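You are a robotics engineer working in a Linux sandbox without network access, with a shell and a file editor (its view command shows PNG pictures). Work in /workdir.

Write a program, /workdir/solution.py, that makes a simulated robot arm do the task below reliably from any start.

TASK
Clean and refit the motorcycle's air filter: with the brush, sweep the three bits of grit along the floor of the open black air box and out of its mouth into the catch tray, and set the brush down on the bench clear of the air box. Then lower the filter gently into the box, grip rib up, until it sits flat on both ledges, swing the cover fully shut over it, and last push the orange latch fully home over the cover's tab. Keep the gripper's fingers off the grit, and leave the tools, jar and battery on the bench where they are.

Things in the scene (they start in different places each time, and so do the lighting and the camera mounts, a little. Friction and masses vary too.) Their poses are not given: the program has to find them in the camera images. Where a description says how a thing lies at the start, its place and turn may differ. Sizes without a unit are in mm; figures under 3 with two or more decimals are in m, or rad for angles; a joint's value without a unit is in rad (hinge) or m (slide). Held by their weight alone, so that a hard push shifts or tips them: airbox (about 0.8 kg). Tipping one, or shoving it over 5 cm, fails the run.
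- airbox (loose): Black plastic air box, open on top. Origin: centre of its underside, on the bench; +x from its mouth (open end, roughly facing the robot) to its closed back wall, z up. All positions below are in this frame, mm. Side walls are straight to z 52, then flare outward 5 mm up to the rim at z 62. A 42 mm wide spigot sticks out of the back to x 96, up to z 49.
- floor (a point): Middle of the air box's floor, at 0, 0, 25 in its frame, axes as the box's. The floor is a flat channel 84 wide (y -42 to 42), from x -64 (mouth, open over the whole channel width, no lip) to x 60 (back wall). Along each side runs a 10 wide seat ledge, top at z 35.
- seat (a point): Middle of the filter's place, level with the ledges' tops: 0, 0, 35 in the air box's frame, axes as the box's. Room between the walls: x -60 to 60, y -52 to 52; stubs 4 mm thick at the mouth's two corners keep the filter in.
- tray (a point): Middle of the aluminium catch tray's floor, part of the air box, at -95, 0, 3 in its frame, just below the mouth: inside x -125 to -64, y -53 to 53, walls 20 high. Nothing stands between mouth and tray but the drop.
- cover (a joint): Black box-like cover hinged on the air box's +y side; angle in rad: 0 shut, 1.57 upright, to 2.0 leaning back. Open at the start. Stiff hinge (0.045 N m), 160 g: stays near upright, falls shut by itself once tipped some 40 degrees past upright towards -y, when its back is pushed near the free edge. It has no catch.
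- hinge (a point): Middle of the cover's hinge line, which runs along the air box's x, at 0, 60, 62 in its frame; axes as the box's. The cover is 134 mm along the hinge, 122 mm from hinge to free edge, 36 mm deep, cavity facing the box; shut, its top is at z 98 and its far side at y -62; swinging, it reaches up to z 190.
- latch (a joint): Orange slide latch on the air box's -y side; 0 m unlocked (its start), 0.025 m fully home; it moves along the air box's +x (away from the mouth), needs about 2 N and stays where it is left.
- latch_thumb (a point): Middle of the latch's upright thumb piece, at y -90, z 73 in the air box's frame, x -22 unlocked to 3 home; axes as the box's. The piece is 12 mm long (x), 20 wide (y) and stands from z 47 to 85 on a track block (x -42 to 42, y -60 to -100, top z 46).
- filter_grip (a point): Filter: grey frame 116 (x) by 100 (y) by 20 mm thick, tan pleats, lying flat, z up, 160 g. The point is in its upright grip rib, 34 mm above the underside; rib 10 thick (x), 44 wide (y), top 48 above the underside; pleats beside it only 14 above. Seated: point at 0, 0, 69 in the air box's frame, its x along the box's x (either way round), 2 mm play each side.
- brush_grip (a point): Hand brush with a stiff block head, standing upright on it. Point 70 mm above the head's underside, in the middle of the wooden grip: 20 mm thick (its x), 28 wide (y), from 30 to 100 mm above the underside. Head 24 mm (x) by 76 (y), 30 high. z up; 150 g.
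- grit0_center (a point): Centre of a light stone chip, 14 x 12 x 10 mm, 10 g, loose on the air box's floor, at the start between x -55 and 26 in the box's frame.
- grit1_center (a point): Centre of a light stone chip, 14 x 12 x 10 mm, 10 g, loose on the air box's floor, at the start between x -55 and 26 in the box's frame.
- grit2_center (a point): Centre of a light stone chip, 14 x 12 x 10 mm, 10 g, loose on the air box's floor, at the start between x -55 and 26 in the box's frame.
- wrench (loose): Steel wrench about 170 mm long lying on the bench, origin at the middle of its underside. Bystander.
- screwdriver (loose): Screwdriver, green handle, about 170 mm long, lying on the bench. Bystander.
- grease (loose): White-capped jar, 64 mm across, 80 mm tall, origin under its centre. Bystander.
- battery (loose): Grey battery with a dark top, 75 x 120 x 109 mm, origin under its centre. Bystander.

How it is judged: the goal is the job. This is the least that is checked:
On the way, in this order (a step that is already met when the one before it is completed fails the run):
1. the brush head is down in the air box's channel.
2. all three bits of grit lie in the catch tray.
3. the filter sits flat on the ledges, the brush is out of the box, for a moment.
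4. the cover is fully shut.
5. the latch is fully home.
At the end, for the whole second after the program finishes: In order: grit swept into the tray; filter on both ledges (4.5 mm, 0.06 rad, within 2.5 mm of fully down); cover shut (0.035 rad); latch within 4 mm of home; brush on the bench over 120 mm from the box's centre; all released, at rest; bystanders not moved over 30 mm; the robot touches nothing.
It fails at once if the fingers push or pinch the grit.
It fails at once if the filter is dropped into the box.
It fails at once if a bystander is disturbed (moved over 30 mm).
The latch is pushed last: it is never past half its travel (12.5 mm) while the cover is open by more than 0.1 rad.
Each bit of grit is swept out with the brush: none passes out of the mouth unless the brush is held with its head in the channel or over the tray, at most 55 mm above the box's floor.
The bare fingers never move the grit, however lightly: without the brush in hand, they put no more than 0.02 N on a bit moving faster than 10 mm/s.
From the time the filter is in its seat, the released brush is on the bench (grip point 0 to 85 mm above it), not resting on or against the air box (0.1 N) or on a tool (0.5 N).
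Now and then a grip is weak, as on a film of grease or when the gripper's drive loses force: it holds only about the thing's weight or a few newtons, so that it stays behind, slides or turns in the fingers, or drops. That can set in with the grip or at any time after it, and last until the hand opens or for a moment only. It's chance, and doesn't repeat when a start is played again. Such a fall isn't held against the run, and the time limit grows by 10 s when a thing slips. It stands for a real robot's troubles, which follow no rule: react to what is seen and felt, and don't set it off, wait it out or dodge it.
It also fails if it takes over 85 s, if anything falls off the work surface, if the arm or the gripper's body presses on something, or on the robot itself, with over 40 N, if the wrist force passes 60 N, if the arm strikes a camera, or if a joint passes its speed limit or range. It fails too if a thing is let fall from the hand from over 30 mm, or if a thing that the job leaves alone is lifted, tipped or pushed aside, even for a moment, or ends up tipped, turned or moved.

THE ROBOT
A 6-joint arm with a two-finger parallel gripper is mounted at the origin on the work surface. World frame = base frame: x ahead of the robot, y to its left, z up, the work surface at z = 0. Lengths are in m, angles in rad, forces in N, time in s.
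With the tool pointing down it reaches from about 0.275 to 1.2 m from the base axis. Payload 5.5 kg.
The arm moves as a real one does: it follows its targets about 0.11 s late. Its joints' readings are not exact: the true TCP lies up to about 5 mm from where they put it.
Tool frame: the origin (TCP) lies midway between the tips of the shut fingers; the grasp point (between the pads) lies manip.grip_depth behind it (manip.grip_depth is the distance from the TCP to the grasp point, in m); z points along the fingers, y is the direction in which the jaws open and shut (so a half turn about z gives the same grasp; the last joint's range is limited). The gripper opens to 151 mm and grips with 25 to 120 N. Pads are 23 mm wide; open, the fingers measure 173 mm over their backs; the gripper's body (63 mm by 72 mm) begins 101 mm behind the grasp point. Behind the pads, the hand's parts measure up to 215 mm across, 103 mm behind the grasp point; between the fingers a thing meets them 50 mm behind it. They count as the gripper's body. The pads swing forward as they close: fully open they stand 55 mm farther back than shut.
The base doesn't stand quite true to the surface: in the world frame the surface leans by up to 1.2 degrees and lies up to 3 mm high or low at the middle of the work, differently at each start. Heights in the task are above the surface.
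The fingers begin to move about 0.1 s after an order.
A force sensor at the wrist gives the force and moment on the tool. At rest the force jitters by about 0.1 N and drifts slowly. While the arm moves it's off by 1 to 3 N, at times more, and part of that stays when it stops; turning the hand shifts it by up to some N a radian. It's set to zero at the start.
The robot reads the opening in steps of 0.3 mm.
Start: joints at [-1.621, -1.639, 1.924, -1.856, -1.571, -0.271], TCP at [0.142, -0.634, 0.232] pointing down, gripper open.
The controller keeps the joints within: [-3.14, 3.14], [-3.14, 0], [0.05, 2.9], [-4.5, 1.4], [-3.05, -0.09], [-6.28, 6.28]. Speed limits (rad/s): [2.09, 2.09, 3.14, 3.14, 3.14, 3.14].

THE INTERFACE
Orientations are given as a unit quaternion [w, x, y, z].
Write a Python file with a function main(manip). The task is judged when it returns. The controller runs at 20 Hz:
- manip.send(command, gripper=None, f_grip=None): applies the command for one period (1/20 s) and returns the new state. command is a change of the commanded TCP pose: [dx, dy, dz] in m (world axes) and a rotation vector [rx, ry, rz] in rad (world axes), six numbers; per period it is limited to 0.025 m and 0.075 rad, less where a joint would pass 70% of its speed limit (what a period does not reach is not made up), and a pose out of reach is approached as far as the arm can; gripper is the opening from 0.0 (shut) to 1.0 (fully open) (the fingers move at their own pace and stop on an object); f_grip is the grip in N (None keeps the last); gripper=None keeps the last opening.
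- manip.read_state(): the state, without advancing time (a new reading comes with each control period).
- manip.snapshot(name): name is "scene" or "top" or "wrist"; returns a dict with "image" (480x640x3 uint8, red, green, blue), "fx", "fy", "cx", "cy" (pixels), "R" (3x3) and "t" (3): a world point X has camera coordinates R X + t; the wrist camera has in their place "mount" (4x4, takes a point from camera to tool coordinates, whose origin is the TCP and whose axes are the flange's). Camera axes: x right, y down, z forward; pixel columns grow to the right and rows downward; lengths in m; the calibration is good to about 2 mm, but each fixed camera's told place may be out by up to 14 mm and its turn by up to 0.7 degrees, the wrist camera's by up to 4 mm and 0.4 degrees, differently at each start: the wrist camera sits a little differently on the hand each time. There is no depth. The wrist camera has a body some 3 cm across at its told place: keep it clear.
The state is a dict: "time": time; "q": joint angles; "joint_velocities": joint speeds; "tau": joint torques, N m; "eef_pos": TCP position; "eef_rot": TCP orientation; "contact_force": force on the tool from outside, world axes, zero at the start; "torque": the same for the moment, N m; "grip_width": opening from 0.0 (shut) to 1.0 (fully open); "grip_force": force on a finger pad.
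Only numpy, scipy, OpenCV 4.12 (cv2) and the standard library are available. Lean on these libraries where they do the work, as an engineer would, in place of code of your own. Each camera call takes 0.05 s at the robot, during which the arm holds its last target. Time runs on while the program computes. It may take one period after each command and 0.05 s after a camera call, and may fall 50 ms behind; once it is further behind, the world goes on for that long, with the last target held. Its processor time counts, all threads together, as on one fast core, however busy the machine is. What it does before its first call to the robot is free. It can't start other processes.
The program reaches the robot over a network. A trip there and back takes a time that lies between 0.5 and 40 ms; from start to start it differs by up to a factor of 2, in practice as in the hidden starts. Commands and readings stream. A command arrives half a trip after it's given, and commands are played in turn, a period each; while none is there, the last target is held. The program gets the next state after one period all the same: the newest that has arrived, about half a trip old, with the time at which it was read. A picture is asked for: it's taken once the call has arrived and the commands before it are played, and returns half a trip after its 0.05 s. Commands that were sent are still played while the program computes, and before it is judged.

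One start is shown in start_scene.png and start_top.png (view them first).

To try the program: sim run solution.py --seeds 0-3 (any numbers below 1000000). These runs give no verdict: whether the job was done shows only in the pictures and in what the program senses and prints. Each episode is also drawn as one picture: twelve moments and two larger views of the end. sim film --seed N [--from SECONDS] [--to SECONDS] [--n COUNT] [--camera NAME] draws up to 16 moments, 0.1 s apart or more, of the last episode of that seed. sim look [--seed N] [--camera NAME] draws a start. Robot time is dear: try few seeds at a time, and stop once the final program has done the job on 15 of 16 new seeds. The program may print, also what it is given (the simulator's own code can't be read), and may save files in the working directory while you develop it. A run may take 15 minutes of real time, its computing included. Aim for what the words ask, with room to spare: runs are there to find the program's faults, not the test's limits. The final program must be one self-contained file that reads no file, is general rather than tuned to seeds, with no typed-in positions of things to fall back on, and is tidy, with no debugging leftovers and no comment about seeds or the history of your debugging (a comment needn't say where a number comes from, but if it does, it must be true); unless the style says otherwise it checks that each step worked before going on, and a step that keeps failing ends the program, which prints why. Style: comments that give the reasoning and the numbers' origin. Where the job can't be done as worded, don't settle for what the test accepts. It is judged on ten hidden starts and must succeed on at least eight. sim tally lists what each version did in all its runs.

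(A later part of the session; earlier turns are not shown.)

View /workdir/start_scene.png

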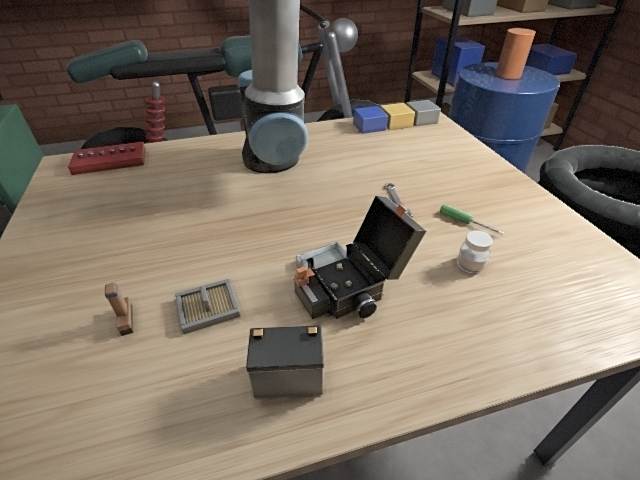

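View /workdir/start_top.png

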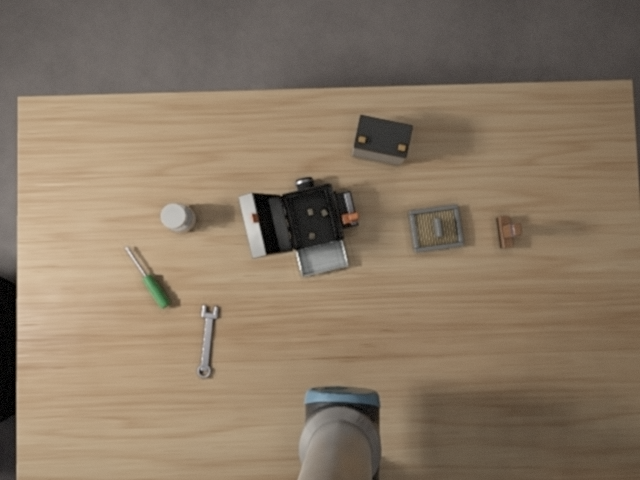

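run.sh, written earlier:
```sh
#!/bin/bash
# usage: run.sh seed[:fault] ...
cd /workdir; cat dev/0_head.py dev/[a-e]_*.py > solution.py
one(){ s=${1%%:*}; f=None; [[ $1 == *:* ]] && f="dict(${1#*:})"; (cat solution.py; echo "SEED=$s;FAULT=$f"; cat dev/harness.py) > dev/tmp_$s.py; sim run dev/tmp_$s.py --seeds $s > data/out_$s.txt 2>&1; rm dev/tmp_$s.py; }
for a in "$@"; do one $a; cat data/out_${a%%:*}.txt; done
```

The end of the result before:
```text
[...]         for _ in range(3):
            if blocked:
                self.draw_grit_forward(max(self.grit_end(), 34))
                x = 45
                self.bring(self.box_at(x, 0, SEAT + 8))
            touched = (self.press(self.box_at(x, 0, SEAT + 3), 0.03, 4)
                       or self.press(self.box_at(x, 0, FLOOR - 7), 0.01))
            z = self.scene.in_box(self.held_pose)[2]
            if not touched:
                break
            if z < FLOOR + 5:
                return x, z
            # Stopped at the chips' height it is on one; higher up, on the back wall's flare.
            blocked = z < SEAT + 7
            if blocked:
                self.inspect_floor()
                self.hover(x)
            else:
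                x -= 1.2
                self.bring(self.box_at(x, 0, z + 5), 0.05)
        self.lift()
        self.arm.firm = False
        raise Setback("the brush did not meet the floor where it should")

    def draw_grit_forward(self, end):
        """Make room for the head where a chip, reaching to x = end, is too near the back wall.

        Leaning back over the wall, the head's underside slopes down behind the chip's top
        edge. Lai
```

View /workdir/pics/film_32_301.png

```bash
cd /workdir && tail -c +28900 dev/e_job.py; cat dev/run.sh; cat dev/show.py dev/tr.py dev/shots.py
```

```bash
cd /workdir && cat dev/d_robot.py dev/b_models.py
```

```bash
cd /workdir && cat dev/0_head.py dev/a_geom.py dev/c_vision.py
```

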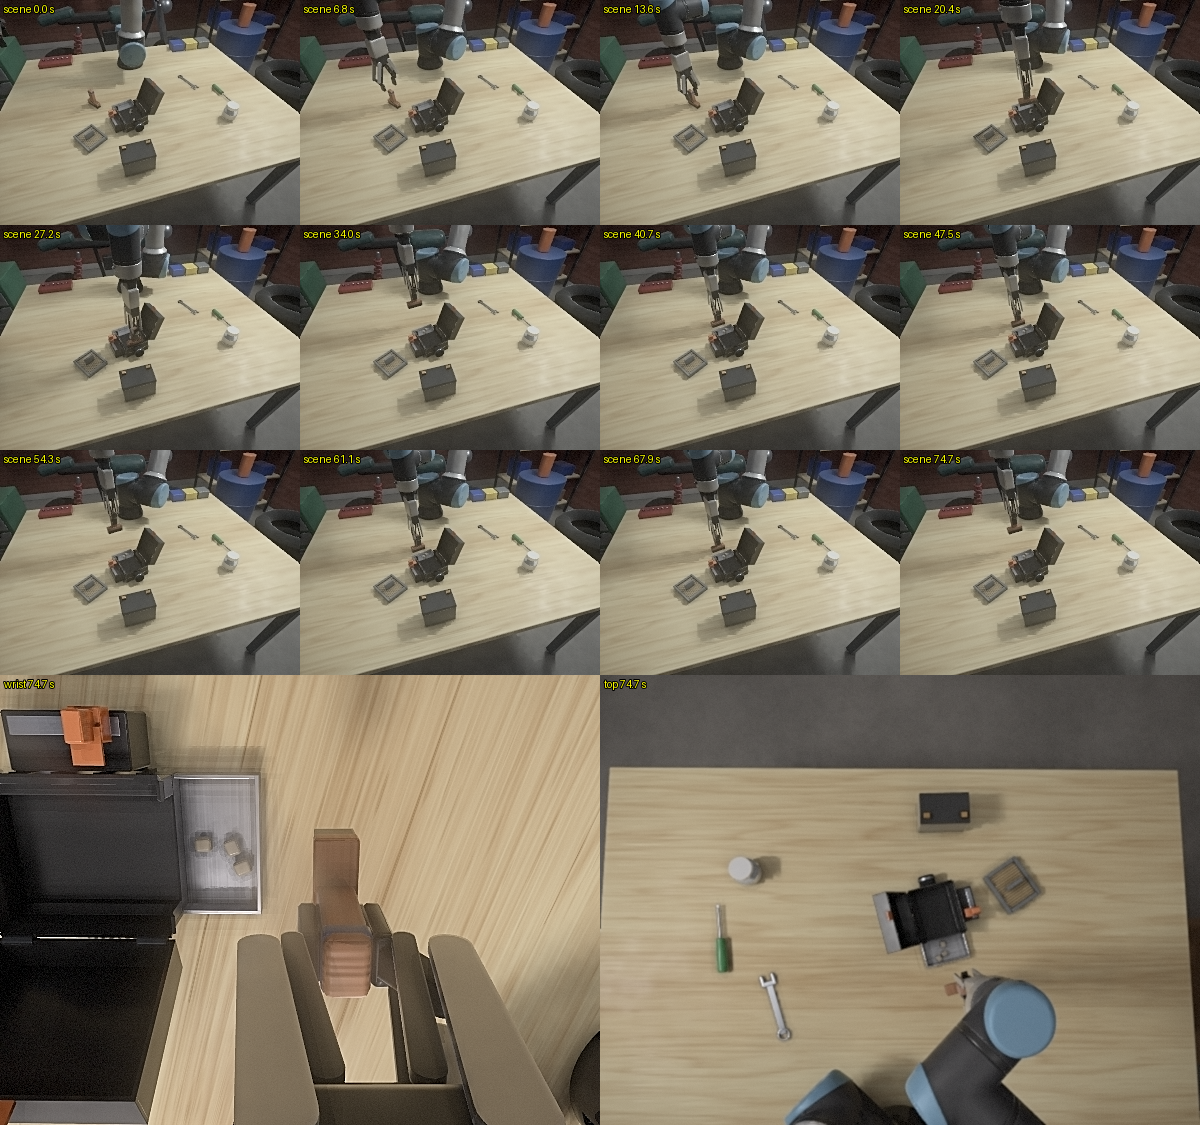

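```text
 Leaning back over the wall, the head's underside slopes down behind the chip's top
        edge. Laid lightly on that edge, it grips the chip better than the floor does.
        """
        # The head's back must clear the top of the straight wall (x 60, z 52), and its
        # lowest edge, some 19 further down, should still be behind the chip.
        lean = np.clip(np.arctan((57.5 - end) / 19), np.radians(10), np.radians(25))

        def edge_at(z, drawn=0.0):
            x = 59 - (52 - z) * np.tan(lean) - drawn
            return self.box_at(x, 0, z) @ turn(Y, lean) @ at(-12, 0, 0)

        self.bring(edge_at(52, 8), 0.1)
        self.bring(edge_at(SEAT + 7), 0.05)
        self.arm.settle()
        unloaded = self.arm.force
        for back_off in (0, 1.2):
            self.press(edge_at(FLOOR + 3, back_off), limit=2)
            z = self.scene.in_box(self.held_pose @ at(12, 0, 0))[2]
            if z < SEAT + 3:  # Any higher, it has met the wall.
                break
            self.bring(edge_at(z + 1, 1.2), 0.05)
        start, forward = self.arm.target, -self.scene.box[:3, 0] * MM
        self.arm.bear_down((pose(forward * mm) @ start for mm in np.arange(0, end - 23, 1.25)), unloaded, 1.5)
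        self.lift(SEAT + 8)

    def brush_is_clear(self):
        """On the bench by itself, with 20 mm in hand on the 120 asked for."""
        T = self.scene.where[BRUSH]
        distances = [np.linalg.norm(self.scene.in_box(T @ at(0, 0, z))[:2]) for z in (0, 70)]
        room = lookup(self.scene.room_map(BRUSH), apply(T, BRUSH.points)).min()
        return min(distances) > 140 and room > 0.012

    def park_brush(self):
        self.find_lost()
        if not self.held:
            if self.brush_is_clear():
                return
            self.take(BRUSH)
        self.set_down(self.free_spot(0.05))
        self.find_lost()
        if BRUSH not in self.fallen:
            self.locate(BRUSH)
        if not self.brush_is_clear():
            raise Setback("the brush is not clear of the other things")

    def filter_is_seated(self):
        """Caught on a wall or a stub, it would lie at least 8 high in the middle and lean 0.14."""
        local = inv(self.box_at(0, 0, SEAT)) @ self.scene.where[FILTER]
        return np.abs(local[:3, 3]).max() < 4.5 * MM and lean_of(local) < 0.06 and abs(local[1, 0]) < 0.06

    def seat_filter(self):
        scene = self.scene
        self.find_lost()
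        if not self.held and self.filter_is_seated():
            return
        # Once the filter is over the box, the seat is the nearest support even for a doubtful grip.
        if not (self.held and np.linalg.norm(scene.in_box(self.held_pose)[:2]) < 90):
            self.hold(FILTER)
        x, y, z = scene.in_box(self.held_pose)
        if z > 62 or np.hypot(x, y) > 3 or lean_of(inv(scene.box) @ self.held_pose) > 0.05:
            self.hover(0)
            self.bring(self.box_at(0, 0, 65))
        if scene.in_box(self.held_pose)[2] < SEAT + 5 or not self.press(self.box_at(0, 0, SEAT + 4), 0.025, 4):
            self.press(self.box_at(0, 0, SEAT - 6))
        # The walls are straight for 17 above the seat, so it can only catch higher than that.
        if scene.in_box(self.held_pose)[2] > SEAT + 13:
            self.check_grip()  # It may be down all the same, having slid in the fingers.
        if scene.in_box(self.held_pose)[2] > SEAT + 13:
            self.lift(HOVER)
            if not self.arm.firm:  # A second catch, or a doubtful grip: start again from the bench.
                self.set_down(self.free_spot(0.02))
            self.arm.firm = False
            raise Setback("the filter caught on its way down")
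        self.let_go()
        view = self.look_at(self.box_at(-15, -10, SEAT)[:3, 3], yaw_of(scene.box), 0.2)
        self.track_box(view)
        scene.where[FILTER], share = fit([(view, FILTER)], self.box_at(0, 0, SEAT), (3, 3, 2, 0.02, 0.02, 0.05))
        if share < 0.5 or not self.filter_is_seated():
            self.lost = FILTER
            raise Setback("the filter does not lie flat in its seat")

    def view_closed_box(self):
        """From here the cover's free edge, the latch and the tray show beyond the shut fingers."""
        self.arm.rise(0.14)
        self.arm.move(self.box_at(-30, 10, 210) @ DOWN)
        view = self.arm.wrist_view()
        self.track_box(view)
        return view

    def behind_cover(self, angle):
        """Tool pose with the shut fingers against the cover's back, near its free edge.

        Leaning back, the cover's corner meets the fingers' side 20 above the tips; past
        upright, the tips meet its back 20 below that corner. Going round with that point
        avoids rubbing, which would take several times the 1 N needed and shove the box.
        """
        frame = cover_frame(angle)
        touch = frame @ at(0, -102, 36) if angle < np.pi / 2 else at(0, 0, -20) @ frame @ at(0, -122, 36)
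        return self.scene.box @ pose(touch[:3, 3]) @ at(0, 11.5, 0) @ DOWN

    def shut_cover(self):
        arm = self.arm
        start = self.behind_cover(2.15)  # A little beyond the 2.0 at which the cover stops.
        arm.gap_order = 0
        arm.rise(TRAVEL_HEIGHT)
        arm.move(placed(start, [*start[:2, 3], TRAVEL_HEIGHT]))
        arm.set_gap(0)
        arm.move(start, 0.25, 10)
        # The cover falls ahead of the fingers from about 0.9; they follow in case it lingers.
        resisted = arm.follow(map(self.behind_cover, np.linspace(2.15, 0.1, 62)), 6)
        if resisted:
            arm.move(arm.target @ at(-15, 0, 0))
        self.scene.box_model = box_model(0)
        view = self.view_closed_box()
        shut = self.scene.box @ cover_frame(0)
        T, share = fit([(view, COVER)], shut, (0.3, 0.1, 0.1, 0.2, 0.001, 0.001))
        if share < 0.6 or lean_of(inv(shut) @ T) > 0.035:
            raise Setback("the cover resists" if resisted else "the cover is not fully shut")

    def push_latch(self):
        """Push the latch home by its thumb piece.

        A bare 2 N push this far off centre turns the loose box. Pinching the thumb piece
        keeps the box from turning, and bearing down on it keeps it from sliding.
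        """
        arm = self.arm

        def on_thumb(travel, z=77):  # The fingertips take the top 8 of it, clear of the bolt.
            return self.scene.box @ latch_frame(travel) @ at(0, -1, z) @ DOWN

        start = latch_travel(self.view_closed_box(), self.scene.box)
        arm.gap_order = 28
        arm.move(on_thumb(start, 120))
        arm.move(on_thumb(start), 0.12, 10)
        arm.settle()
        unloaded = arm.force
        arm.close()
        # A moment for the load to settle, then 15 mm/s to 1 past home.
        travels = np.r_[np.full(6, start), np.arange(start, LATCH_HOME + 1.5, 0.75)]
        arm.bear_down(map(on_thumb, travels), unloaded, 6)
        arm.set_gap(28)
        travel = latch_travel(self.view_closed_box(), self.scene.box)
        if travel < LATCH_HOME - 2:
            raise Setback(f"the latch stopped at {travel:.0f} mm")


def main(manip):
    try:
        Job(manip).run()
    except Failure as failure:
        print(f"Stopped: {failure}.")
#!/bin/bash
# usage: run.sh seed[:fault] ...
cd /workdir; cat dev/0_head.py dev/[a-e]_*.py > solution.py
one(){ s=${1%%:*}; f=None; [[ $1 == *:* ]] && f="dict(${1#*:})"; (cat solution.py; echo "SEED=$s;FAULT=$f"; cat dev/harness.py) > dev/tmp_$s.py; sim run dev/tmp_$s.py --seeds $s > data/out_$s.txt 2>&1; rm dev/tmp_$s.py; }
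for a in "$@"; do one $a; cat data/out_${a%%:*}.txt; done
exec(open('/workdir/dev/util.py').read())
r=pickle.load(open(f'/workdir/data/r{sys.argv[1]}.pkl','rb'));ims=[]
t0,t1=(float(sys.argv[2]),float(sys.argv[3])) if len(sys.argv)>2 else (0,999)
for k,g in itertools.groupby(r['fits'],lambda f:(f['t'],f['name'],f['who'])):
    g=list(g);f=max(g,key=lambda f:f['q']);D=inv(f['guess'])@f['T']
    if not t0<=f['t']<=t1: continue
    print(f"{f['t']:5.1f} {f['who']:14.14s} {f['name']:8.8s} n{len(g)} q {f['q']:.2f} d {D[:3,3]*1e3} {np.degrees(rotvec_of(D))} | {show(f['T'])}")
    for v in f['views']:
        w=View(v,v['camera']);w.usable=np.unpackbits(v['usable']).reshape(480,640);m={'brush':BRUSH,'filter':FILTER}.get(f['name'])
        if m is None: m=Model('p',[Block((0,1),(0,1),(5000,5001))],[((0,0,0),(1,1,1))]);m.points=v['pts']
        im=overlay(w,m,f['T'],480);cv2.putText(im,f"{f['t']:.1f} {f['who']} {f['q']:.2f}",(5,20),0,.6,(255,255,0),2);ims.append(im)
sheet(ims,4)
exec(open('/workdir/dev/util.py').read())
r=pickle.load(open(f'/workdir/data/r{sys.argv[1]}.pkl','rb'))
B=[f for f in r['fits'] if f['name']=='air box'][0]['T']
for s in r['states'][::int(sys.argv[4]) if len(sys.argv)>4 else 1]:
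    if float(sys.argv[2])<=s['time']<=float(sys.argv[3]): print(f"{s['time']:.2f}",apply(inv(B),s['eef_pos'])*1e3,'F',B[:3,:3].T@s['contact_force'],f"gap {s['grip_width']*151:.1f} gf {s['grip_force']:.1f}")
exec(open('/workdir/dev/util.py').read())
ims=[]
for a in sys.argv[1:]:
    s,t0,t1=a.split(':');r=pickle.load(open(f'/workdir/data/r{s}.pkl','rb'))
    for v in r['shots']:
        if float(t0)<=v['state']['time']<=float(t1):
            im=v['image'].copy();cv2.putText(im,f"{s} {v['state']['time']:.1f}",(5,25),0,.8,(255,255,0),2);ims.append(im)
sheet(ims,3)
```

```text
def plan_pixels(view, box, xs, ys, z):
    """Pixels that give a plan view of the air box at height z; all in mm."""
    grid = np.stack([*np.meshgrid(xs, ys), np.full((len(ys), len(xs)), z)], axis=-1)
    return view.project(apply(box, grid * MM))


def chip_outlines(mask):
    """Outlines in a 0.5 mm plan view, less glints and slivers under half a chip wide."""
    disc = cv2.getStructuringElement(cv2.MORPH_ELLIPSE, (13, 13))
    chips = cv2.morphologyEx(mask.astype(np.uint8), cv2.MORPH_OPEN, disc, borderValue=0)
    return cv2.findContours(chips, cv2.RETR_EXTERNAL, cv2.CHAIN_APPROX_NONE)[0]


def grit_in_tray(view, box):
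    """How many chips show in the tray. They are warmer than aluminium, and about 160 mm2 each."""
    pixels = plan_pixels(view, box, np.arange(-122, -62, 0.5), np.arange(-51, 51, 0.5), 12)
    red, _, blue = cv2.split(np.log(cv2.blur(sample(view.image, pixels), (3, 3)) + np.float32(8)))
    warm = (red - blue - np.median(red - blue)) * sample(view.usable, pixels)
    return sum(max(1, round(cv2.contourArea(chip) / 4 / 160)) for chip in chip_outlines(warm > 0.1))


def grit_on_floor(view, box):
    """The outlines of the light chips on the black floor: box x, y in mm."""
    xs, ys = np.arange(-62, 57, 0.5), np.arange(-45, 45, 0.5)
    pixels = plan_pixels(view, box, xs, ys, FLOOR + 8)  # The height of the chips' shoulders.
    red, _, blue = cv2.split(np.log(cv2.blur(sample(view.image, pixels), (3, 3)) + np.float32(15)))
    # Chips are warmer (by 0.14 in these logs) and lighter (by 0.9) than the plastic;
    # both count about equally. A top-hat wider than a chip removes broad sheen.
    stony = cv2.morphologyEx(red - blue + 0.15 * red, cv2.MORPH_TOPHAT, np.ones((51, 51), np.uint8))
    chips = chip_outlines(stony * sample(view.usable, pixels) > 0.17)
    return [chip[:, 0] * 0.5 + [xs[0], ys[0]] for chip in chips]


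def latch_travel(view, box):
    """The latch's travel in mm, from the middle of its 20 mm long slider, outboard of the cover's tab."""
    xs = np.arange(-40, 30, 0.5)
    red, green, _ = sample(view.image, plan_pixels(view, box, xs, np.arange(-96, -86), 65)).mean(0).T + 8
    orange = np.log(red / green)
    orange = xs[orange > (np.percentile(orange, 15) + 2 * np.percentile(orange, 85)) / 3]
    if not 14 < len(orange) * 0.5 < 28:
        raise Setback("the wrist camera cannot make out the latch")
    return np.median(orange) + 22


def band_height(view, brush):
    """Height, in mm up a held brush at this pose, at which its blue band is seen; or None."""
    heights = np.arange(35, 110, 0.5)
    grid = np.array([[(x, -14, z) for x in range(-5, 6)] for z in heights]) * MM
    red, _, blue = sample(view.image, view.project(apply(brush, grid))).mean(1).T + 8
    blueness = np.log(blue / red)
    blueness -= np.median(blueness)
    return heights[blueness > 0.85 * blueness.max()].min() if blueness.max() > 0.3 else None


def head_offset(view, brush):
    """How far along its y, in mm, the near end of a held brush's head is seen from this pose."""
    ys = np.arange(-16, -75, -0.5)
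    grid = np.array([[(x, y, 16) for x in range(-6, 7)] for y in ys]) * MM
    red = sample(view.classes(), view.project(apply(brush, grid)))[..., 1].mean(1)
    return ys[np.argmax(np.r_[red[:-1], 0] < 0.4)] + 38


# --------------------------------------------------------------------------
# The arm.
# --------------------------------------------------------------------------

PERIOD = 0.05
FULL_GAP = 151  # mm
GRIP_FORCE = 50  # N; the things weigh about 1.5 N.
# Tool pointing down with its jaws along a frame's x and its camera on the -y
# side, which at the air box is the side away from the cover.
DOWN = turn(Z, -np.pi / 2) @ turn(X, np.pi)


def to_coordinates(T):
    """Tool pose as position, lean from DOWN and twist.

    Moving straight in these never winds the last joint past a half turn from DOWN.
    """
    axis = np.cross(-Z, T[:3, 2])
    lean = unit(axis) * np.arctan2(np.linalg.norm(axis), -T[2, 2])
    return np.r_[T[:3, 3], lean, yaw_of(pose(rotvec=-lean) @ T @ inv(DOWN))]


def from_coordinates(c):
    return pose(c[:3], c[3:6]) @ turn(Z, c[6]) @ DOWN


class Arm:
    def __init__(self, manip):
        self.manip = manip
        self.state = manip.read_state()
        self.target = self.tool
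        self.gap_order = FULL_GAP
        self.holding = False  # Something is between the fingers.
        self.firm = False  # ... and nothing has cast doubt on the grip.
        self.mount_fix = np.eye(4)

    @property
    def tool(self):
        w, x, y, z = self.state["eef_rot"]
        return pose(self.state["eef_pos"], Rotation.from_quat([x, y, z, w]).as_rotvec())

    @property
    def gap(self):
        return self.state["grip_width"] * FULL_GAP

    @property
    def force(self):
        return np.array(self.state["contact_force"])

    def step(self, target):
        command = np.r_[target[:3, 3] - self.target[:3, 3], rotvec_of(target @ inv(self.target))]
        self.state = self.manip.send(command, self.gap_order / FULL_GAP, GRIP_FORCE)
        self.target = target
        # The thinnest thing held, the filter's 10 mm rib, reads about 8 mm when squeezed.
        if self.holding and self.gap < 4:
            self.holding = self.firm = False
            raise Setback("it slipped out of the fingers")
        if self.firm and self.state["grip_force"] < GRIP_FORCE / 3:
            self.firm = False
            raise Setback("the grip went weak")

    def settle(self):
        for _ in range(12):
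            self.step(self.target)
            if np.abs(self.state["joint_velocities"]).max() < 0.008:
                break
        # Commands are changes, and the controller drops what it cannot reach. An arm
        # resting freely off its target shows that this has happened.
        error = inv(self.target) @ self.tool
        astray = np.linalg.norm(error[:3, 3]) > 3 * MM or np.linalg.norm(rotvec_of(error)) > 0.02
        if astray and np.linalg.norm(self.force) < 10:
            self.target = self.tool

    def move(self, goal, speed=0.45, limit=20):
        """Move smoothly through what should be free space; a force over limit stops it."""
        start, change = to_coordinates(self.target), to_coordinates(goal) - to_coordinates(self.target)
        swing = np.arctan2(goal[1, 3], goal[0, 3]) - np.arctan2(start[1], start[0])
        # Peak rates stay under the 70% of the joint limits at which commands are cut.
        seconds = np.pi / 2 * max(np.linalg.norm(change[:3]) / speed + np.linalg.norm(change[3:6]) / 1.1,
                                  abs(change[6]) / 1.25, abs(change[6] - swing) / 1.8, abs(swing) / 1.1,
                                  np.sqrt(np.linalg.norm(change[:3])) * 0.9, 0.1)
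        before = self.force
        for phase in np.linspace(0, np.pi, int(seconds / PERIOD) + 2)[1:]:
            self.step(from_coordinates(start + change * (1 - np.cos(phase)) / 2))
            if np.linalg.norm(self.force - before) > limit and np.linalg.norm(self.force) > limit / 2:
                self.give_way()
                raise Setback("the hand met something on its way")

    def give_way(self):
        """Pull the target, which runs ahead of the arm, back to where the arm is."""
        start, here = to_coordinates(self.target), to_coordinates(self.tool)
        count = int(max(np.linalg.norm((here - start)[:3]) / 0.02, np.linalg.norm((here - start)[3:]) / 0.06))
        for c in np.linspace(start, here, count + 2)[1:]:
            self.step(from_coordinates(c))

    def follow(self, path, limit):
        """Go through the poses, one a period; stop and return True if the force changes by limit.

        The sensor's offset wanders with every move, so it is taken afresh here.
        """
        self.settle()
        before = self.force
        for target in path:
            self.step(target)
            if np.linalg.norm(self.force - before) > limit:
                self.give_way()
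                return True
        return False

    def feel(self, goal, speed, limit):
        """Creep straight towards the goal; returns whether something was met."""
        start, end = to_coordinates(self.target), to_coordinates(goal)
        count = int(max(np.linalg.norm((end - start)[:3]) / speed, np.linalg.norm((end - start)[3:])) / PERIOD)
        return self.follow(map(from_coordinates, np.linspace(start, end, count + 2)[1:]), limit)

    def bear_down(self, path, unloaded, load):
        """Go along a level path, raised or lowered so as to press down with load.

        Contacts give up to 15 N/mm, so each period makes up at most a seventh of
        the error, which is slow enough for the arm's lag. A jam ends the move.
        """
        lift = 0.0
        for target in path:
            force = self.force - unloaded
            if np.linalg.norm(force) > load + 20:
                break
            lift += 0.01 * (force[2] - load)
            self.step(at(0, 0, lift) @ target)
        self.settle()

    def rise(self, height):
        if self.target[2, 3] < height - MM:
            self.move(placed(self.target, [*self.target[:2, 3], height]))

    def set_gap(self, gap):
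        """Order an opening in mm and wait until the fingers are there or have stopped."""
        self.gap_order = gap
        history = []
        while abs(self.gap - gap) > 1 and len(history) < 40:
            self.step(self.target)
            history.append(self.gap)
            if len(history) > 6 and np.ptp(history[-4:]) < 0.4:
                break

    def close(self):
        """Grip at a third of the fingers' own pace, at which they would knock the thing."""
        self.settle()
        while self.gap_order > 0 and self.state["grip_force"] < 5:
            self.gap_order = max(self.gap_order - 3, 0)
            self.step(self.target)
        self.set_gap(0)

    def fixed_view(self, name):
        shot = self.manip.snapshot(name)
        return View(shot, inv(pose(shot["t"], cv2.Rodrigues(np.asarray(shot["R"]))[0])))

    def wrist_view(self):
        self.settle()
        shot = self.manip.snapshot("wrist")
        view = View(shot, self.tool @ self.mount_fix @ shot["mount"])
        for part in hand_outline(self.gap):
            view.ignore(apply(self.tool, part))
        return view

    def calibrate_camera(self):
        """Take out the wrist camera's mounting error, which can be twice the filter's play.

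        The fingertips are at known places in the tool frame. Shut, they fix the
        direction to the TCP; open, their spread fixes its distance.
        """
        sights = []
        for gap in (FULL_GAP, 0):
            self.set_gap(gap)
            shot = self.manip.snapshot("wrist")
            sights.append((View(shot, np.asarray(shot["mount"])), pads_model(gap)))
        self.gap_order = FULL_GAP
        guesses = [at(x, y, 0) for x in (-2.5, 2.5) for y in (-2.5, 2.5)]
        tool, share = best_fit(sights, guesses, (5, 5, 5, 0.002, 0.002, 0.004), (12, 6, 3, 2))
        if share < 0.5:
            raise Failure("the wrist camera cannot make out the fingertips")
        self.mount_fix = inv(tool)


# --------------------------------------------------------------------------
# Models, in mm. Sizes are the task's; those it leaves out (wall thicknesses,
# frame width, the latch's rail and bolt) are estimated from wrist pictures.
# --------------------------------------------------------------------------

FLOOR, SEAT, HOVER = 25, 35, 72  # Heights in the air box; HOVER is 10 above its rim.
LATCH_HOME = 25

# How a surface differs from the wooden bench: (colourless, reddish, dark, striped).
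GREY, RED, BLACK, PLEATS = (1, 0, 0, 0), (0, 1, 0, 0), (1, 0, 1, 0), (0, 0, 0, 1)


class Block:
    def __init__(self, xs, ys, zs, colour=BLACK, frame=np.eye(4)):
        self.low, self.high = np.sort([xs, ys, zs]).T * MM
        self.colour, self.unframe = colour, inv(frame)
        self.corners = apply(frame, np.array(list(itertools.product(xs, ys, zs))) * MM)

    def hides(self, points, eye):
        """Slab test. The block is shrunk by 1 mm so as not to hide its own rounded edges."""
        points, eye = apply(self.unframe, points), apply(self.unframe, eye)
        ray = eye - points + 1e-12
        a = (self.low + 1.01 * MM - points) / ray
        b = (self.high - 1.01 * MM - points) / ray
        enter, leave = np.minimum(a, b).max(1), np.maximum(a, b).min(1)
        return (enter < leave) & (leave > 0)

    def distance(self, points):
        points = apply(self.unframe, points)
        return np.linalg.norm(points - np.clip(points, self.low, self.high), axis=1)


class Model:
    """Blocks for a thing's outline, and points along its lines of good contrast."""

    def __init__(self, name, blocks, lines, channels=(0, 1, 2), spacing=5):
        self.name, self.blocks, self.channels = name, blocks, list(channels)
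        self.corners = np.vstack([block.corners for block in blocks])
        self.middle = (self.corners.min(0) + self.corners.max(0)) / 2
        points, directions = [], []
        for a, b in np.array(lines, float):
            count = max(1, int(np.linalg.norm(b - a) / spacing) - 1)
            points.extend(np.linspace(a, b, count + 2)[1:-1] * MM)
            directions.extend([unit(b - a)] * count)
        self.points, self.directions = np.array(points), np.array(directions)


def chain(z, *corners):
    return [((*a, z), (*b, z)) for a, b in zip(corners, corners[1:])]


def rectangle(xs, ys, z):
    (x0, x1), (y0, y1) = xs, ys
    return chain(z, (x0, y0), (x1, y0), (x1, y1), (x0, y1), (x0, y0))


def uprights(xs, ys, zs):
    return [((x, y, zs[0]), (x, y, zs[1])) for x in xs for y in ys]


BOX_BLOCKS = [
    Block((-128, -64), (-56, 56), (0, 3), GREY),  # Tray and its walls.
    Block((-128, -125), (-56, 56), (0, 20), GREY),
    *[Block((-128, -64), (53 * s, 56 * s), (0, 20), GREY) for s in (-1, 1)],
    Block((-64, 64), (-56, 56), (0, 25)),  # Floor.
    Block((64, 96), (-21, 21), (7, 49)),  # Spigot.
    Block((60, 68), (-57, 57), (25, 62)),  # Back wall.
    *[Block((-64, 65), (52 * s, 56 * s), (25, 56)) for s in (-1, 1)],  # Side walls and their flares.
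    *[Block((-62, 65), (55 * s, 60 * s), (56, 62)) for s in (-1, 1)],
    *[Block((-66, -60), (42 * s, 56 * s), (25, 62)) for s in (-1, 1)],  # Stubs.
    Block((-42, 42), (-100, -60), (0, 46)),  # The latch's track.
]
BOX_LINES = [
    *chain(20, (-70, -56), (-128, -56), (-128, 56), (-70, 56)),  # The tray's rim.
    *chain(20, (-70, -53), (-125, -53), (-125, 53), (-70, 53)),
    *chain(25, (-64, -40), (-64, 40)),  # The floor's end at the mouth.
    *chain(62, (68, -56), (68, -24)), *chain(62, (68, 24), (68, 56)),  # The rim, where wood is behind it.
    *chain(62, (-62, -60), (-44, -60)), *chain(62, (46, -60), (64, -60)),
    *chain(46, (-42, -64), (-42, -100), (42, -100), (42, -64)),  # The track and its bright rail.
    *chain(47, (-8, -96), (38, -96), (38, -84), (-8, -84)),
]


def cover_frame(angle):
    return at(0, 60, 62) @ turn(X, -angle)


def latch_frame(travel):
    return at(-22 + travel, -90, 0)


def cover_blocks(frame):
    """The cover and its orange tab."""
    return [Block((-67, 67), (-122, 0), (0, 36), BLACK, frame),
            Block((0, 22), (-141, -122), (0, 5), RED, frame)]


def latch_blocks(frame):
    """Slider, bolt and thumb piece."""
    return [Block((-10, 10), (-10, 10), (47, 65), RED, frame),
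            Block((-10, 10), (0, 24), (67, 71), RED, frame),
            Block((-6, 6), (-10, 10), (47, 85), RED, frame)]


def box_model(cover_angle):
    moving = cover_blocks(cover_frame(cover_angle)) + latch_blocks(latch_frame(0))
    return Model("air box", BOX_BLOCKS + moving, BOX_LINES)


COVER = Model("cover", cover_blocks(np.eye(4)), rectangle((-67, 67), (-122, 0), 36))

# Rounded edges are seen a little inside the sharp ones of the blocks. The
# brush is dark up to 14, and has a blue band from 85 to 93.
BRUSH = Model("brush", [
    Block((-12, 12), (-38, 38), (0, 14)),
    Block((-12, 12), (-38, 38), (14, 30), RED),
    Block((-10, 10), (-14, 14), (30, 100), RED),
], [
    *rectangle((-12, 12), (-38, 38), 0),
    *rectangle((-12, 12), (-38, 38), 14),
    *rectangle((-11.6, 11.6), (-37.6, 37.6), 29.3),
    *rectangle((-10.3, 10.3), (-14.3, 14.3), 85),
    *rectangle((-10.3, 10.3), (-14.3, 14.3), 93),
    *rectangle((-9.4, 9.4), (-13.3, 13.3), 99.2),
    *uprights((-11.8, 11.8), (-37.8, 37.8), (0, 30)),
    *uprights((-9, 9), (-13, 13), (30, 85)),
], channels=[1], spacing=3)

FILTER = Model("filter", [
    Block((-47, 47), (-40, 40), (0, 14), PLEATS),
    *[Block((47 * s, 58 * s), (-50, 50), (0, 20), GREY) for s in (-1, 1)],
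    *[Block((-58, 58), (40 * s, 50 * s), (0, 20), GREY) for s in (-1, 1)],
    Block((-5, 5), (-22, 22), (14, 48), GREY),
], [
    *rectangle((-57.7, 57.7), (-49.7, 49.7), 1),
    *rectangle((-57.6, 57.6), (-49.6, 49.6), 19.5),
    *rectangle((-47, 47), (-40, 40), 20),
    *rectangle((-4.7, 4.7), (-21.7, 21.7), 47.5),
], channels=[0])
# Over the black box the grey frame doesn't stand out, but the wrist camera resolves the pleats.
FILTER_BY_PLEATS = copy.copy(FILTER)
FILTER_BY_PLEATS.channels = [3]


def pad_setback(gap):
    """The pads swing on links; 80 mm ones give the task's 55 mm at full opening."""
    return 80 - np.sqrt(80 ** 2 - (gap / 2 + 0.5) ** 2)


def pads_model(gap):
    """The fingertips' outline as the wrist camera sees it, in the tool frame."""
    inner, outer, tip = gap / 2, gap / 2 + 10, -pad_setback(gap)
    blocks, lines = [], []
    for s in (-1, 1):
        blocks.append(Block((-11.5, 11.5), (s * inner, s * outer), (tip - 35, tip)))
        lines += chain(tip, (11.5, s * inner), (11.5, s * outer))
        lines += uprights([11.5], [s * outer], (tip - 28, tip))
        if gap > 20:
            lines += chain(tip, (-11.5, s * inner), (11.5, s * inner))
    return Model("fingertips", blocks, lines, spacing=2)


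def hand_outline(gap):
    """Corner points of the pads and finger links in the tool frame, to mask them in pictures."""
    inner, tip = gap / 2, -pad_setback(gap)
    pad = list(itertools.product((-12, 12), (inner + 1, inner + 11), (tip - 35, tip)))
    link = [*itertools.product((-15, 15), (inner + 10, inner + 32), [tip - 36]),
            *itertools.product((-17, 17), (inner + 10, inner + 35), [tip - 70]),
            *itertools.product((-17, 17), (10, 40), (-110, -150))]
    return [np.array(part) * [MM, s * MM, MM] for part in (pad, link) for s in (-1, 1)]


def hand_spheres(gap):
    """Centres (tool frame) and radii of spheres that cover the hand, to plan clearances."""
    inner = gap / 2
    spheres = [(x, s * y, z, 1.5) for s in (-1, 1) for x in np.linspace(-11.5, 11.5, 5)
               for y in (inner, inner + 5, inner + 10) for z in (-1, -12, -24, -36)]
    spheres += [(0, s * (inner + 20), z, 19) for s in (-1, 1) for z in (-55, -80, -105)]  # Links.
    spheres += [(0, 0, z, 50) for z in (-150, -200, -250)]  # Body.
    spheres += [(91, -20, -224, 35), (0, 0, -320, 70), (0, 0, -400, 90)]  # Camera, wrist.
    spheres = np.array(spheres) * MM
    return spheres[:, :3], spheres[:, 3]
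```

```text
"""Clean and refit a motorcycle's air filter.

The top camera says roughly where things are. The wrist camera then measures
them by fitting edge models. Before each close fit (brush in the channel, filter
in its seat) it measures the held thing and the air box in the same picture, so
the errors of the camera mount and of the joint readings largely cancel. Heights
are confirmed by touch. Every step is checked and, if it went wrong, tried again
from what is then seen and felt.
"""
import copy
import itertools

import cv2
import numpy as np
from scipy.optimize import least_squares
from scipy.spatial.transform import Rotation

cv2.setNumThreads(1)  # Processor time of all threads counts, so more gain nothing.

MM = 1e-3
X, Y, Z = np.eye(3)


class Failure(Exception):
    """A step cannot be done; the message says why."""


class Setback(Exception):
    """A try at a step went wrong, but another may work."""


# --------------------------------------------------------------------------
# Poses are 4x4 matrices in metres.
# --------------------------------------------------------------------------

def pose(position=(0, 0, 0), rotvec=(0, 0, 0)):
    T = np.eye(4)
    T[:3, :3] = cv2.Rodrigues(np.asarray(rotvec, float))[0]
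    T[:3, 3] = position
    return T


def at(x, y, z):
    """A shift given in mm, the unit of the task's drawings."""
    return pose(np.array([x, y, z]) * MM)


def turn(axis, angle):
    return pose(rotvec=axis * angle)


def placed(T, position):
    T = T.copy()
    T[:3, 3] = position
    return T


def inv(T):
    return np.linalg.inv(T)


def apply(T, points):
    return np.asarray(points) @ T[:3, :3].T + T[:3, 3]


def rotvec_of(T):
    return Rotation.from_matrix(T[:3, :3]).as_rotvec()


def yaw_of(T):
    return np.arctan2(T[1, 0], T[0, 0])


def lean_of(T):
    return np.arccos(np.clip(T[2, 2], -1, 1))


def unit(v):
    return v / (np.linalg.norm(v, axis=-1, keepdims=True) + 1e-12)


# --------------------------------------------------------------------------
# Vision: a template search finds a thing roughly, an edge fit makes it exact.
# --------------------------------------------------------------------------

class View:
    """A picture and the pose of the camera that took it."""

    def __init__(self, shot, camera):
        self.image = shot["image"]
        self.focal = np.array([shot["fx"], shot["fy"]])
        self.centre = np.array([shot["cx"], shot["cy"]])
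        self.camera, self.uncamera, self.eye = camera, inv(camera), camera[:3, 3]
        self.usable = np.ones(self.image.shape[:2], np.uint8)
        self._classes = None

    def project(self, points):
        p = apply(self.uncamera, points)
        return p[..., :2] / np.maximum(p[..., 2:], 0.02) * self.focal + self.centre

    def on_plane(self, pixels, plane):
        """Where the pixels' rays meet the xy plane of the given frame."""
        flat = (np.asarray(pixels, float) - self.centre) / self.focal
        rays = np.insert(flat, 2, 1, axis=-1) @ self.camera[:3, :3].T
        depth = (plane[:3, 3] - self.eye) @ plane[:3, 2] / (rays @ plane[:3, 2])
        return self.eye + rays * depth[..., None]

    def ignore(self, points, margin=1):
        """Leave out the part of the picture that these points span, and margin pixels more."""
        hull = cv2.convexHull(np.round(self.project(points)).astype(np.int32))
        cv2.fillConvexPoly(self.usable, hull, 0)
        cv2.polylines(self.usable, [hull], True, 0, 2 * margin)

    def shows(self, pixels):
        return sample(self.usable, pixels[None], cv2.INTER_NEAREST)[0] > 0

    def classes(self):
        """Per pixel, how colourless, reddish, dark and striped it is, each 0 to 1.

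        Colour ratios don't change in shadow, and taking them against the bench
        (the commonest warm colour) removes the tint and strength of the light.
        """
        if self._classes is None:
            smooth = cv2.blur(self.image, (3, 3)).astype(np.float32)
            r, g, b = cv2.split(cv2.log(smooth + 8))
            warm = (r - b)[::8, ::8]
            wood = warm > 0.6 * np.percentile(warm, 85)
            wood &= g[::8, ::8] >= np.percentile(g[::8, ::8][wood], 30)
            yellow, red, light = [m - np.median(m[::8, ::8][wood]) for m in (g - b, r - g, g)]
            # The lower bounds lie just over the wood grain, as haze can halve the contrasts.
            grey = np.maximum(-yellow - 0.3 * red - 0.035, -red - 0.2) / 0.1  # Green counts too.
            reddish = (red - 0.3 * yellow - 0.03) / 0.065
            dark = (-light - 0.5) / 0.35
            # Closing minus opening is large on fine stripes and nil at a lone edge.
            # Grey surfaces and the noise in near-black ones are left out.
            crests, troughs = [cv2.morphologyEx(light, operation, np.ones((9, 9), np.uint8))
                               for operation in (cv2.MORPH_CLOSE, cv2.MORPH_OPEN)]
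            striped = np.minimum.reduce([(crests - troughs - 0.15) / 0.15, 1 - grey, (crests + 1.5) / 0.3])
            self._classes = np.clip(cv2.merge([grey, reddish, dark, striped]), 0, 1)
        return self._classes


def sample(image, pixels, mode=cv2.INTER_LINEAR):
    return cv2.remap(image, pixels.astype(np.float32), None, mode)


def search(view, model, guesses, radius, cell=2.5 * MM):
    """Slide the model's picture in each guessed pose over the view, up to radius away.

    The guesses share about one place. Returns (correlation, pose) pairs, best first.
    """
    middle = apply(guesses[0], model.middle)
    scale = apply(view.uncamera, middle)[2] / view.focal[0] / cell
    half = int(np.linalg.norm(model.corners - model.middle, axis=1).max() / cell) + 4
    reach = int(radius / cell) + half
    origin = view.project(middle) - reach / scale
    picture = view.classes()[..., model.channels] * view.usable[..., None]
    picture = cv2.GaussianBlur(picture, (0, 0), 0.5 / scale)
    picture = cv2.warpAffine(picture, np.c_[np.eye(2), -origin] * scale, (2 * reach, 2 * reach))
    # A faint pattern keeps the normalised correlation low where the picture is blank.
    picture[::2, ::2] += 0.2
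    results = []
    for T in guesses:
        middle = apply(T, model.middle)
        centre = view.project(middle)
        corners = (view.project(apply(T, model.corners)) - centre) * scale
        low = np.floor(corners.min(0)) - 4
        width, height = np.minimum(corners.max(0) - low + 5, 2 * reach).astype(int)
        template = np.zeros((2 * height, 2 * width, len(model.channels)), np.float32)
        for block, spots in zip(model.blocks, corners.reshape(-1, 8, 2)):
            hull = cv2.convexHull(np.round(2 * (spots - low) + 0.5).astype(np.int32))
            cv2.fillConvexPoly(template, hull, [block.colour[c] for c in model.channels])
        template = cv2.resize(template, (width, height), interpolation=cv2.INTER_AREA)
        _, score, _, spot = cv2.minMaxLoc(cv2.matchTemplate(picture, template, cv2.TM_CCOEFF_NORMED))
        found = view.on_plane(origin + (spot - low) / scale, pose(middle))
        results.append((score, pose(found - middle) @ T))
    return sorted(results, key=lambda result: -result[0])


# Log colours to (brightness, redness, yellowness). Colour weighs more than
# brightness because shadows and wood grain change mainly the latter.
EDGE_COLOURS = np.array([[0.3, 0.4, 0.3], [2.5, -2.5, 0], [0, 1.5, -1.5]], np.float32)


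def find_edges(view, model, T, reach):
    """Look for an edge up to reach pixels across each visible model point.

    Returns the points that have one, their image normals, the edges' pixels,
    and the number of points that were in sight.
    """
    eye = apply(inv(T), view.eye)
    pixels = view.project(apply(T, model.points))
    along = unit(view.project(apply(T, model.points + MM * model.directions)) - pixels)
    across = along[:, ::-1] * [1, -1]
    seen = view.shows(pixels + (reach + 2) * across) & view.shows(pixels - (reach + 2) * across)
    for block in model.blocks:
        seen &= ~block.hides(model.points, eye)
    points, pixels, along, across = model.points[seen], pixels[seen], along[seen], across[seen]
    if not seen.any():
        return points, across, pixels, 0
    steps = np.arange(-reach - 1.5, reach + 1.6, 0.5)
    grid = (pixels[:, None, None] + steps[:, None, None] * across[:, None, None]
            + np.arange(-3, 4)[:, None] * along[:, None, None])
    strips = sample(view.image, grid.reshape(len(points), -1, 2)).reshape(*grid.shape[:3], 3)
    profile = np.log(strips.mean(2, dtype=np.float32) + 40) @ EDGE_COLOURS.T
    slope = np.linalg.norm(profile[:, 4:] - profile[:, :-4], axis=2)
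    before, here, after, steps = slope[:, :-2], slope[:, 1:-1], slope[:, 2:], steps[3:-3]
    peaks = (here >= before) & (here > after) & (here > 0.1)
    merit = peaks * np.sqrt(here) * np.exp(-(steps / reach) ** 2)
    best = np.arange(len(points)), merit.argmax(1)
    bend = np.minimum(before[best] - 2 * here[best] + after[best], -1e-6)
    offset = steps[best[1]] + 0.25 * (before[best] - after[best]) / bend
    hit = merit[best] > 0
    return points[hit], across[hit], (pixels + offset[:, None] * across)[hit], len(points)


def fit(sights, guess, spread, reaches=(8, 5, 3, 2)):
    """Move a thing from the guess until its lines lie on the pictures' edges.

    sights holds (view, model) pairs.
    spread says how far the guess may be out: mm along, then rad about, its own
    axes. Returns the pose and the share of visible points that lie on an edge.
    """
    spread = np.array(spread) * [MM, MM, MM, 1, 1, 1]

    def moved(x):
        return guess @ pose(*(x * spread).reshape(2, 3))

    def misses(x):
        T = moved(x)
        return np.concatenate([((view.project(apply(T, points)) - pixels) * across).sum(1)
                               for (view, _), (points, across, pixels, _) in zip(sights, edges)])

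    def residuals(x):
        # Cauchy loss on the edges, so that wrong ones count little; plain squares on the prior.
        miss, width = misses(x), reach / 3
        return np.r_[np.sign(miss) * width * np.sqrt(np.log1p((miss / width) ** 2)), x]

    x = np.zeros(6)
    for reach in reaches:
        edges = [find_edges(view, model, moved(x), reach) for view, model in sights]
        x = least_squares(residuals, x, method="lm", ftol=1e-3, max_nfev=60).x
    in_sight = sum(edge[3] for edge in edges)
    return moved(x), np.sum(np.abs(misses(x)) < 1.2) / max(in_sight, 10)


def best_fit(sights, guesses, *options):
    return max((fit(sights, guess, *options) for guess in guesses), key=lambda result: result[1])


def tumbles(model):
    """Orientations a dropped thing may have, spaced within the edge fit's pull.

    Both things look the same after a half turn about their z. The brush can lie
    any way; the flat filter comes down rib up, at worst leaning on something.
    """
    def angles(span, count):
        return np.arange(count) * span / count

    result = [turn(Z, yaw) for yaw in angles(np.pi, 18)]
    leans, ways, spins = ((25, 50, 70, 90, 110, 130), 20, 4) if model is BRUSH else ((18, 36, 54), 16, 8)
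    for lean, way, spin in itertools.product(np.radians(leans), angles(2 * np.pi, ways), angles(np.pi, spins)):
        result.append(turn(Z, way) @ turn(Y, lean) @ turn(Z, spin))
    return result


def centred(model, orientation, middle):
    return placed(orientation, middle) @ pose(-model.middle)


def fit_any_pose(views, model, middle):
    """Pose of a thing that lies any way round near middle, from two views."""
    first, second = views
    results = []
    candidates = search(first, model, [centred(model, R, middle) for R in tumbles(model)], 0.04, 3 * MM)
    for _, T in candidates[:12]:
        # One view leaves the depth open; take it from where the two views' rays cross.
        _, other = search(second, model, [T], 0.05, 2 * MM)[0]
        rays = [apply(T, model.middle) - first.eye, second.eye - apply(other, model.middle)]
        depth = np.linalg.lstsq(np.transpose(rays), second.eye - first.eye, rcond=None)[0][0]
        T, share = fit([(view, model) for view in views], centred(model, T, first.eye + depth * rays[0]),
                       (15, 15, 15, 0.3, 0.3, 0.3), (12, 8, 5, 3, 2))
        if share > 0.3:
            outline = np.mean([search(view, model, [T], 2 * MM, 2 * MM)[0][0] for view in views])
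            results.append((share * outline, T))
    return max(results, key=lambda result: result[0], default=(0, None))
```

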